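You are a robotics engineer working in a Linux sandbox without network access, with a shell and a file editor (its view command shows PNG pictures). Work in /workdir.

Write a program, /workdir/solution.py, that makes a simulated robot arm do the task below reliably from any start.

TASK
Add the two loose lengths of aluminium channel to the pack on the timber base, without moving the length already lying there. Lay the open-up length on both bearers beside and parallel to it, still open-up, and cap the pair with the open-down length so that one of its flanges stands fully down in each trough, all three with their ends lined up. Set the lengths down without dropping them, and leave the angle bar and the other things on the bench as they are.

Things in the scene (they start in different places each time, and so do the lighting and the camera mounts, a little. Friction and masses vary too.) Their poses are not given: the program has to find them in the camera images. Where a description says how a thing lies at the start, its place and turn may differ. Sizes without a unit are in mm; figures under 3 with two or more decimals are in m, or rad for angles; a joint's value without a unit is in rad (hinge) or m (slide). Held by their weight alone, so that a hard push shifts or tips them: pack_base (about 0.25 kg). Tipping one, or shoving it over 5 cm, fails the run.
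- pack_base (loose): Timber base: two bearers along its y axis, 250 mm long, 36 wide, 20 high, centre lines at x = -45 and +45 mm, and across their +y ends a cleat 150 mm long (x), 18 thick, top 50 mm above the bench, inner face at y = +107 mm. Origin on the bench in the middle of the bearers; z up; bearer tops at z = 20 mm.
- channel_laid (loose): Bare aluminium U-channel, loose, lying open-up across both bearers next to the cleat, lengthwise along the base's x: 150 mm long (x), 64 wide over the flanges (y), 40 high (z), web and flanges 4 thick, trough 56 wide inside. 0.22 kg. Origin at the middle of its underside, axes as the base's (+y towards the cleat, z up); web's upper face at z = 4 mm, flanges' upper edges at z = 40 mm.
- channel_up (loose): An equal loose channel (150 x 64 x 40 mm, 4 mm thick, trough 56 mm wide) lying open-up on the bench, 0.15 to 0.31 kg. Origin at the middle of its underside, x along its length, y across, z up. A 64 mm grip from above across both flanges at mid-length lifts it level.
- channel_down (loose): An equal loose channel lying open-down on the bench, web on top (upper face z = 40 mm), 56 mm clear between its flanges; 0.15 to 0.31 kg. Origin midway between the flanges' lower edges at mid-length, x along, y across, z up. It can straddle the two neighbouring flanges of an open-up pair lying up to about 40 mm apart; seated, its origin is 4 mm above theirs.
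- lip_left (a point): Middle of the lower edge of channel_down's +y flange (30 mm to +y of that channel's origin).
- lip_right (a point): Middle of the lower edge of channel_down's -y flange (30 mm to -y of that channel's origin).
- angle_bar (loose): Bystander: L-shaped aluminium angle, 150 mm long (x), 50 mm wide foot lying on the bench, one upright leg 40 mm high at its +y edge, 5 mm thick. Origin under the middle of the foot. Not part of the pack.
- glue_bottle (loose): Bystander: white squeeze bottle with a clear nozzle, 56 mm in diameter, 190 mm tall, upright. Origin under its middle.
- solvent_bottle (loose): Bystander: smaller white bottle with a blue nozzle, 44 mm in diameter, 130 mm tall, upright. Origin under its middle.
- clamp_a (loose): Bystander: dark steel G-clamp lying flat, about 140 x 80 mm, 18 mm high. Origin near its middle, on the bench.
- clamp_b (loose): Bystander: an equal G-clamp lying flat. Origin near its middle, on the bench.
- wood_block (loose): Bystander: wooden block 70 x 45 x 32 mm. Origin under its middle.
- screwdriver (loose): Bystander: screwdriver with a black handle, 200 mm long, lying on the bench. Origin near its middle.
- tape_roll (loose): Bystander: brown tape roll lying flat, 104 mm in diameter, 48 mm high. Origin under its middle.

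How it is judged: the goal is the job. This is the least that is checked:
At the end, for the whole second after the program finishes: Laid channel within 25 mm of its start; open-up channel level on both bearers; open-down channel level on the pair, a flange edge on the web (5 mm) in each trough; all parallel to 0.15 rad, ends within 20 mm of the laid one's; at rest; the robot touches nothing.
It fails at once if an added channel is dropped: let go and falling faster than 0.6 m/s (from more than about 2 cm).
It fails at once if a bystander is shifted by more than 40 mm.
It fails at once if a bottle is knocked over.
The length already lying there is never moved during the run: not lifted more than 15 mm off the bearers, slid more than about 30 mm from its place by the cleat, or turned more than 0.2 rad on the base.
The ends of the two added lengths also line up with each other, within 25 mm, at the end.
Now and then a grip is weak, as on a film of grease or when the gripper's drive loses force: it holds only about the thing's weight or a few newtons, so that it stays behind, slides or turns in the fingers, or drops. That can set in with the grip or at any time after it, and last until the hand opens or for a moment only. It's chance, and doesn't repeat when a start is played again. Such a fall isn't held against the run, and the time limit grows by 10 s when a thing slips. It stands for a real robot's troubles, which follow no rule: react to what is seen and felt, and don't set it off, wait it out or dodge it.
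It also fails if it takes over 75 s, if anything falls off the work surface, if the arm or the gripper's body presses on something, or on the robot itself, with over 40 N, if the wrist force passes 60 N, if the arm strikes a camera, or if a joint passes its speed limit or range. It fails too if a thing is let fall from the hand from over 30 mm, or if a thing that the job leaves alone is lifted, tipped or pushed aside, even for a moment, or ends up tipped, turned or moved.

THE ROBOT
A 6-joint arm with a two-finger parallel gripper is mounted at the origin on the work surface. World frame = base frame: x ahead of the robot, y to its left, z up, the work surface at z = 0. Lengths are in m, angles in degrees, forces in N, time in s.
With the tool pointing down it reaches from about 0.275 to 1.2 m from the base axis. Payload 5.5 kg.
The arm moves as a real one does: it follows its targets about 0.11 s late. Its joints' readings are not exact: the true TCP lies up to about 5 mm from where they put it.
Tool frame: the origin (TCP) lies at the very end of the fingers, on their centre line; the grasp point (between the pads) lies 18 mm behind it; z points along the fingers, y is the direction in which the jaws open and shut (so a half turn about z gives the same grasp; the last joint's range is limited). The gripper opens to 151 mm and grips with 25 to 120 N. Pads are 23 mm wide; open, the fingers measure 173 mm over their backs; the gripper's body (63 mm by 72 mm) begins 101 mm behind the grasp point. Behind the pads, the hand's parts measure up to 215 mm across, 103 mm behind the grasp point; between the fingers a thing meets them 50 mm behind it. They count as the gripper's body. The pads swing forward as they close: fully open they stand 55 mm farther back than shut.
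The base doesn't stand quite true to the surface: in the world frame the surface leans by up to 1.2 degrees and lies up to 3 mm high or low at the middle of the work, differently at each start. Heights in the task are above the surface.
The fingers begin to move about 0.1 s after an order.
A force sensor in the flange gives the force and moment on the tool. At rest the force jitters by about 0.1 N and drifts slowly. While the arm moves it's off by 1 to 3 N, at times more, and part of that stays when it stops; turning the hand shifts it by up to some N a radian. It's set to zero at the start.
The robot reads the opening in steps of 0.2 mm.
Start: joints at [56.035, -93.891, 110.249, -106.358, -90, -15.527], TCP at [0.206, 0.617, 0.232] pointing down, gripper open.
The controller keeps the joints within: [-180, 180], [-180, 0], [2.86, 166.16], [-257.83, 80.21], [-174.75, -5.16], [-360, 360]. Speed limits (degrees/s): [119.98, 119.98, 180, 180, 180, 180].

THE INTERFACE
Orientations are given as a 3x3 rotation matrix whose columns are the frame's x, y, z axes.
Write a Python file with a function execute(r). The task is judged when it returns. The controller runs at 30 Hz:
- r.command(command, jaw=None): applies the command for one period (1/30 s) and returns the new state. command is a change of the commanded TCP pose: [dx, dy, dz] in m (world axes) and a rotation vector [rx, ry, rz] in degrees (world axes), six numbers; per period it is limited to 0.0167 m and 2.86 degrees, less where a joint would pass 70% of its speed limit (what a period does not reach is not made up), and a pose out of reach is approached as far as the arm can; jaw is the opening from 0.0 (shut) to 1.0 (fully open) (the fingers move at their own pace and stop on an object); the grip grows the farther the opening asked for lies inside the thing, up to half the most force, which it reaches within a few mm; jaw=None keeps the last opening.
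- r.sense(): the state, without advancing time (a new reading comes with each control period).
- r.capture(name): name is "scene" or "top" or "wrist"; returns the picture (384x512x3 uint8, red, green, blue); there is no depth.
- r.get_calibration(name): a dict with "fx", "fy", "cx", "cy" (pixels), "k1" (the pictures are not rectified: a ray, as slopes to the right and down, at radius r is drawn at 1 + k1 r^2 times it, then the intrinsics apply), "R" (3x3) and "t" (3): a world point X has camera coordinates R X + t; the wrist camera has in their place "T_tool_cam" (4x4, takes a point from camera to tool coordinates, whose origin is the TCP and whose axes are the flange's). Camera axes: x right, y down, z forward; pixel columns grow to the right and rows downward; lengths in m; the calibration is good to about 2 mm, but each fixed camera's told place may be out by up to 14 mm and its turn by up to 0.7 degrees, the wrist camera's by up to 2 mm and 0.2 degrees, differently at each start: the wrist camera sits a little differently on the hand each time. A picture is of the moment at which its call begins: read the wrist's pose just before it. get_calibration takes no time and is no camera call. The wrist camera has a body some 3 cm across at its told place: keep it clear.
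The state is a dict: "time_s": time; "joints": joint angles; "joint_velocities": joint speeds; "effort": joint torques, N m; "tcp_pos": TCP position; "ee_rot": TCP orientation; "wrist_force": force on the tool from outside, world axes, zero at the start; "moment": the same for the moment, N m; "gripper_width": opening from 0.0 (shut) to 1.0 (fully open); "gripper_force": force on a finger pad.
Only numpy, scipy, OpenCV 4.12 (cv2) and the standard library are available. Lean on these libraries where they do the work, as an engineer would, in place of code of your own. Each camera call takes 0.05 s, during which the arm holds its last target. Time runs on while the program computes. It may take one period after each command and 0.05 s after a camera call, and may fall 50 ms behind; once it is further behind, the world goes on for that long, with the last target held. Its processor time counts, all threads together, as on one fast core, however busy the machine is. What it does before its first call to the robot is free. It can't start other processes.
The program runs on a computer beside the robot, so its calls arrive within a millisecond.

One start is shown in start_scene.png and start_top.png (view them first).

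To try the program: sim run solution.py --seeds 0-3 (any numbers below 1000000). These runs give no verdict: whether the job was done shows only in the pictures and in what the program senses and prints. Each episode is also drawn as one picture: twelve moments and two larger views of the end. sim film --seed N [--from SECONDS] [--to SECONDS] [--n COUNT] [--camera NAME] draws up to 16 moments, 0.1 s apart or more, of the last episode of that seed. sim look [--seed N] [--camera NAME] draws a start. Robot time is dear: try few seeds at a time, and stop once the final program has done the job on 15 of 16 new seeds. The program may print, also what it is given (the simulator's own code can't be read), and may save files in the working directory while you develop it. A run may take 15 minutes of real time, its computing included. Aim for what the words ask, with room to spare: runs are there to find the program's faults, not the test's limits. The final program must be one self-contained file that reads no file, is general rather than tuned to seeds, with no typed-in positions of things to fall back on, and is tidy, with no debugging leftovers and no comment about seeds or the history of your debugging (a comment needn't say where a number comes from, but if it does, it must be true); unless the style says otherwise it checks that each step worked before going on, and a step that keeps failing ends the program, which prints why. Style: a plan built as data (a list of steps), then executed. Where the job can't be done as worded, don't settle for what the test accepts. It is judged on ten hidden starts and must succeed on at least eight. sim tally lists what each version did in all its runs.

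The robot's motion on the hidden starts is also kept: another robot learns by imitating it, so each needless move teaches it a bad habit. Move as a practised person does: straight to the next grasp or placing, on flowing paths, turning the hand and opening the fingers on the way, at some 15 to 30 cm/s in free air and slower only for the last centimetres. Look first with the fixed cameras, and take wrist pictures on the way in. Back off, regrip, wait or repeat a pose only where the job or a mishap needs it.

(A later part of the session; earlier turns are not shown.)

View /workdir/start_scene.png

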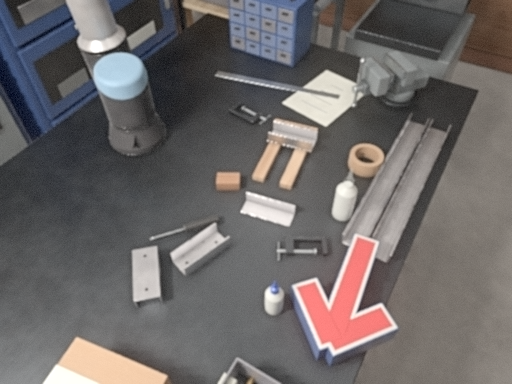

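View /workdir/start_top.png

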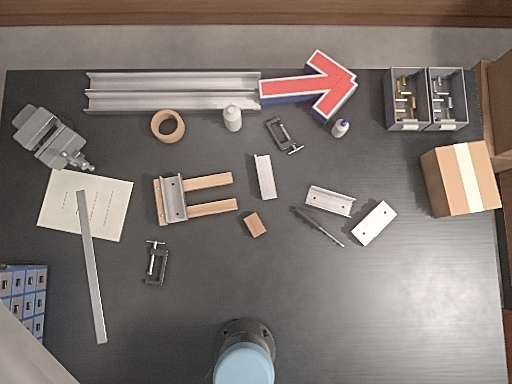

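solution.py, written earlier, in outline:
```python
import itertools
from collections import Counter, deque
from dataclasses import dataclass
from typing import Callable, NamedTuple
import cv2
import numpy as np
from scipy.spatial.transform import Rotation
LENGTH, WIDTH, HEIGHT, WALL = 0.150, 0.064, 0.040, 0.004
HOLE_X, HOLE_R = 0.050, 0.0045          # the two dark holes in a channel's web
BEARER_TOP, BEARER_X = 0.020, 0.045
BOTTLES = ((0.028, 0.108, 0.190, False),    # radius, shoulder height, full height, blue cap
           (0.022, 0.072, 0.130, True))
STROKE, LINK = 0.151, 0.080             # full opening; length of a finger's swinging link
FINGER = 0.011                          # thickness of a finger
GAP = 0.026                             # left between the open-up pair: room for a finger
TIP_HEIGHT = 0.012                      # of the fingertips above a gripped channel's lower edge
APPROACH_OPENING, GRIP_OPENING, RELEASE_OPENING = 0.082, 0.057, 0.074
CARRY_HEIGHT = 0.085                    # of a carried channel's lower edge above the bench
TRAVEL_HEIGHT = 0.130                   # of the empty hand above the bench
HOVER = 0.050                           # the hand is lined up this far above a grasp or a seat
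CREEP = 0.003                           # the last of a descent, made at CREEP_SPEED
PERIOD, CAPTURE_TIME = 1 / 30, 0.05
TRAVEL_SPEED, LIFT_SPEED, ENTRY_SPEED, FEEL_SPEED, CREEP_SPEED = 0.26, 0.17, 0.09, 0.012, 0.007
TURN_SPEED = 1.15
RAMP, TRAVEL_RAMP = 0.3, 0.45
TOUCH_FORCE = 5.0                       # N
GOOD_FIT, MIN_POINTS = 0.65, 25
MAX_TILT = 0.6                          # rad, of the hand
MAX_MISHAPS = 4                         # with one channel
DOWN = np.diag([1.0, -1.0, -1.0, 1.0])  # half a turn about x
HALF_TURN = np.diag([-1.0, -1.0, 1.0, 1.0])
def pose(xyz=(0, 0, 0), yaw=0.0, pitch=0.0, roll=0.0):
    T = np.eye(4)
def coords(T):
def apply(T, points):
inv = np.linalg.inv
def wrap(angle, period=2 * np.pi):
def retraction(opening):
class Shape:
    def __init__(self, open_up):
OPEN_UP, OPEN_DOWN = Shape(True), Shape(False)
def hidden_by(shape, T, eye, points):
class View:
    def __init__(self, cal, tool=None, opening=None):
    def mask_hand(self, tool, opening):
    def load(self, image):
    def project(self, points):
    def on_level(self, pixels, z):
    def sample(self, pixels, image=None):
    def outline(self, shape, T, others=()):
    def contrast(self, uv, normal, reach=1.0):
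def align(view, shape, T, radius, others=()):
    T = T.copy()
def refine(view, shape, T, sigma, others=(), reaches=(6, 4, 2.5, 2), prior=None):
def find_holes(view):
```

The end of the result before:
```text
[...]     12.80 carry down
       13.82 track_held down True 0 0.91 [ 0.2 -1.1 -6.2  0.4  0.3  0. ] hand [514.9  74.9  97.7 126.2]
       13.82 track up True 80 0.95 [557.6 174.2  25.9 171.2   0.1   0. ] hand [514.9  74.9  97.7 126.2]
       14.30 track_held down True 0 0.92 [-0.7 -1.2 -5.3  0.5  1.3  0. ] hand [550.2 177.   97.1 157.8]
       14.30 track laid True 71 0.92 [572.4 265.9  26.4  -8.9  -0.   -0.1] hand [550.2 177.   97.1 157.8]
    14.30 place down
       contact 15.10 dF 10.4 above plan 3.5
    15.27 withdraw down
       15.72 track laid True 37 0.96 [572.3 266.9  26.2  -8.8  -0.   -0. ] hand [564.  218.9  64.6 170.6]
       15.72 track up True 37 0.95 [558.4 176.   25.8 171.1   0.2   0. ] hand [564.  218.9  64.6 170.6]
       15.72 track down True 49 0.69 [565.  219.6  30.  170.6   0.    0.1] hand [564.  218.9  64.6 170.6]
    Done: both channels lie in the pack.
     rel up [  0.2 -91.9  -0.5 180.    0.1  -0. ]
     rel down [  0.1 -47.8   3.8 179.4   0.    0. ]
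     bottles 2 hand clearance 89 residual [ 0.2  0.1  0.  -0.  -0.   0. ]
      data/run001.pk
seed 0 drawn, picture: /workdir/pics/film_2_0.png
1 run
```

View /workdir/pics/film_2_0.png

```bash
cd /workdir; cat > show.py <<'E'
import sys,pickle
from solution import *
D=pickle.load(open(f'data/run{int(sys.argv[1]):03d}.pk','rb'))
ims=[]
for n,s,im,fits in D['shots']:
    a=im[...,::-1].copy()
    if n=='wrist':
        T=np.eye(4);T[:3,:3]=s['ee_rot'];T[:3,3]=s['tcp_pos']
        v=View(D['cal']['wrist'],T,s['gripper_width']*STROKE)
        F=[(OPEN_UP if u else OPEN_DOWN,P) for u,P in fits]
        for i,(sh,P) in enumerate(F):
            for p in v.outline(sh,P,F[:i]+F[i+1:])[1]: cv2.circle(a,tuple(p.round().astype(int)),1,(0,0,255),-1)
    cv2.putText(a,'%.2f'%s['time_s'],(5,20),0,.6,(0,255,0),2); ims.append(a)
if len(sys.argv)>2: ims=ims[int(sys.argv[2]):]
ims=ims[:20]
while len(ims)%4: ims.append(ims[0]*0)
cv2.imwrite('m.png',np.vstack([np.hstack(ims[i:i+4]) for i in range(0,len(ims),4)]))
L=D['log'];t=np.array([l[2]['time_s'] for l in L]);p=np.array([l[2]['tcp_pos'] for l in L])
v=np.r_[0,np.linalg.norm(np.diff(p,axis=0),axis=1)/np.diff(t)]
W=1800;a=np.full((640,W,3),255,np.uint8)
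for y,sc,off,col in ((v,1000,320,(255,0,0)),(p[:,2],1000,320,(0,140,0)),(np.array([l[2]['wrist_force'][2] for l in L]),5,560,(0,0,255)),(np.array([l[2]['gripper_force'] for l in L]),2,620,(0,0,0)),(np.array([l[2]['gripper_width'] for l in L]),300,620,(200,0,200))):
    cv2.polylines(a,[np.c_[t/t[-1]*(W-1),off-y*sc].astype(np.int32)],False,col,1,cv2.LINE_AA)
for k in range(int(t[-1])+1): cv2.putText(a,str(k),(int(k/t[-1]*W),335),0,.4,(0,0,0))
for k in range(4): cv2.line(a,(0,320-100*k),(W,320-100*k),(200,200,200))
cv2.imwrite('m2.png',a)
E
python3 show.py 1
```

View /workdir/m.png

View /workdir/m2.png

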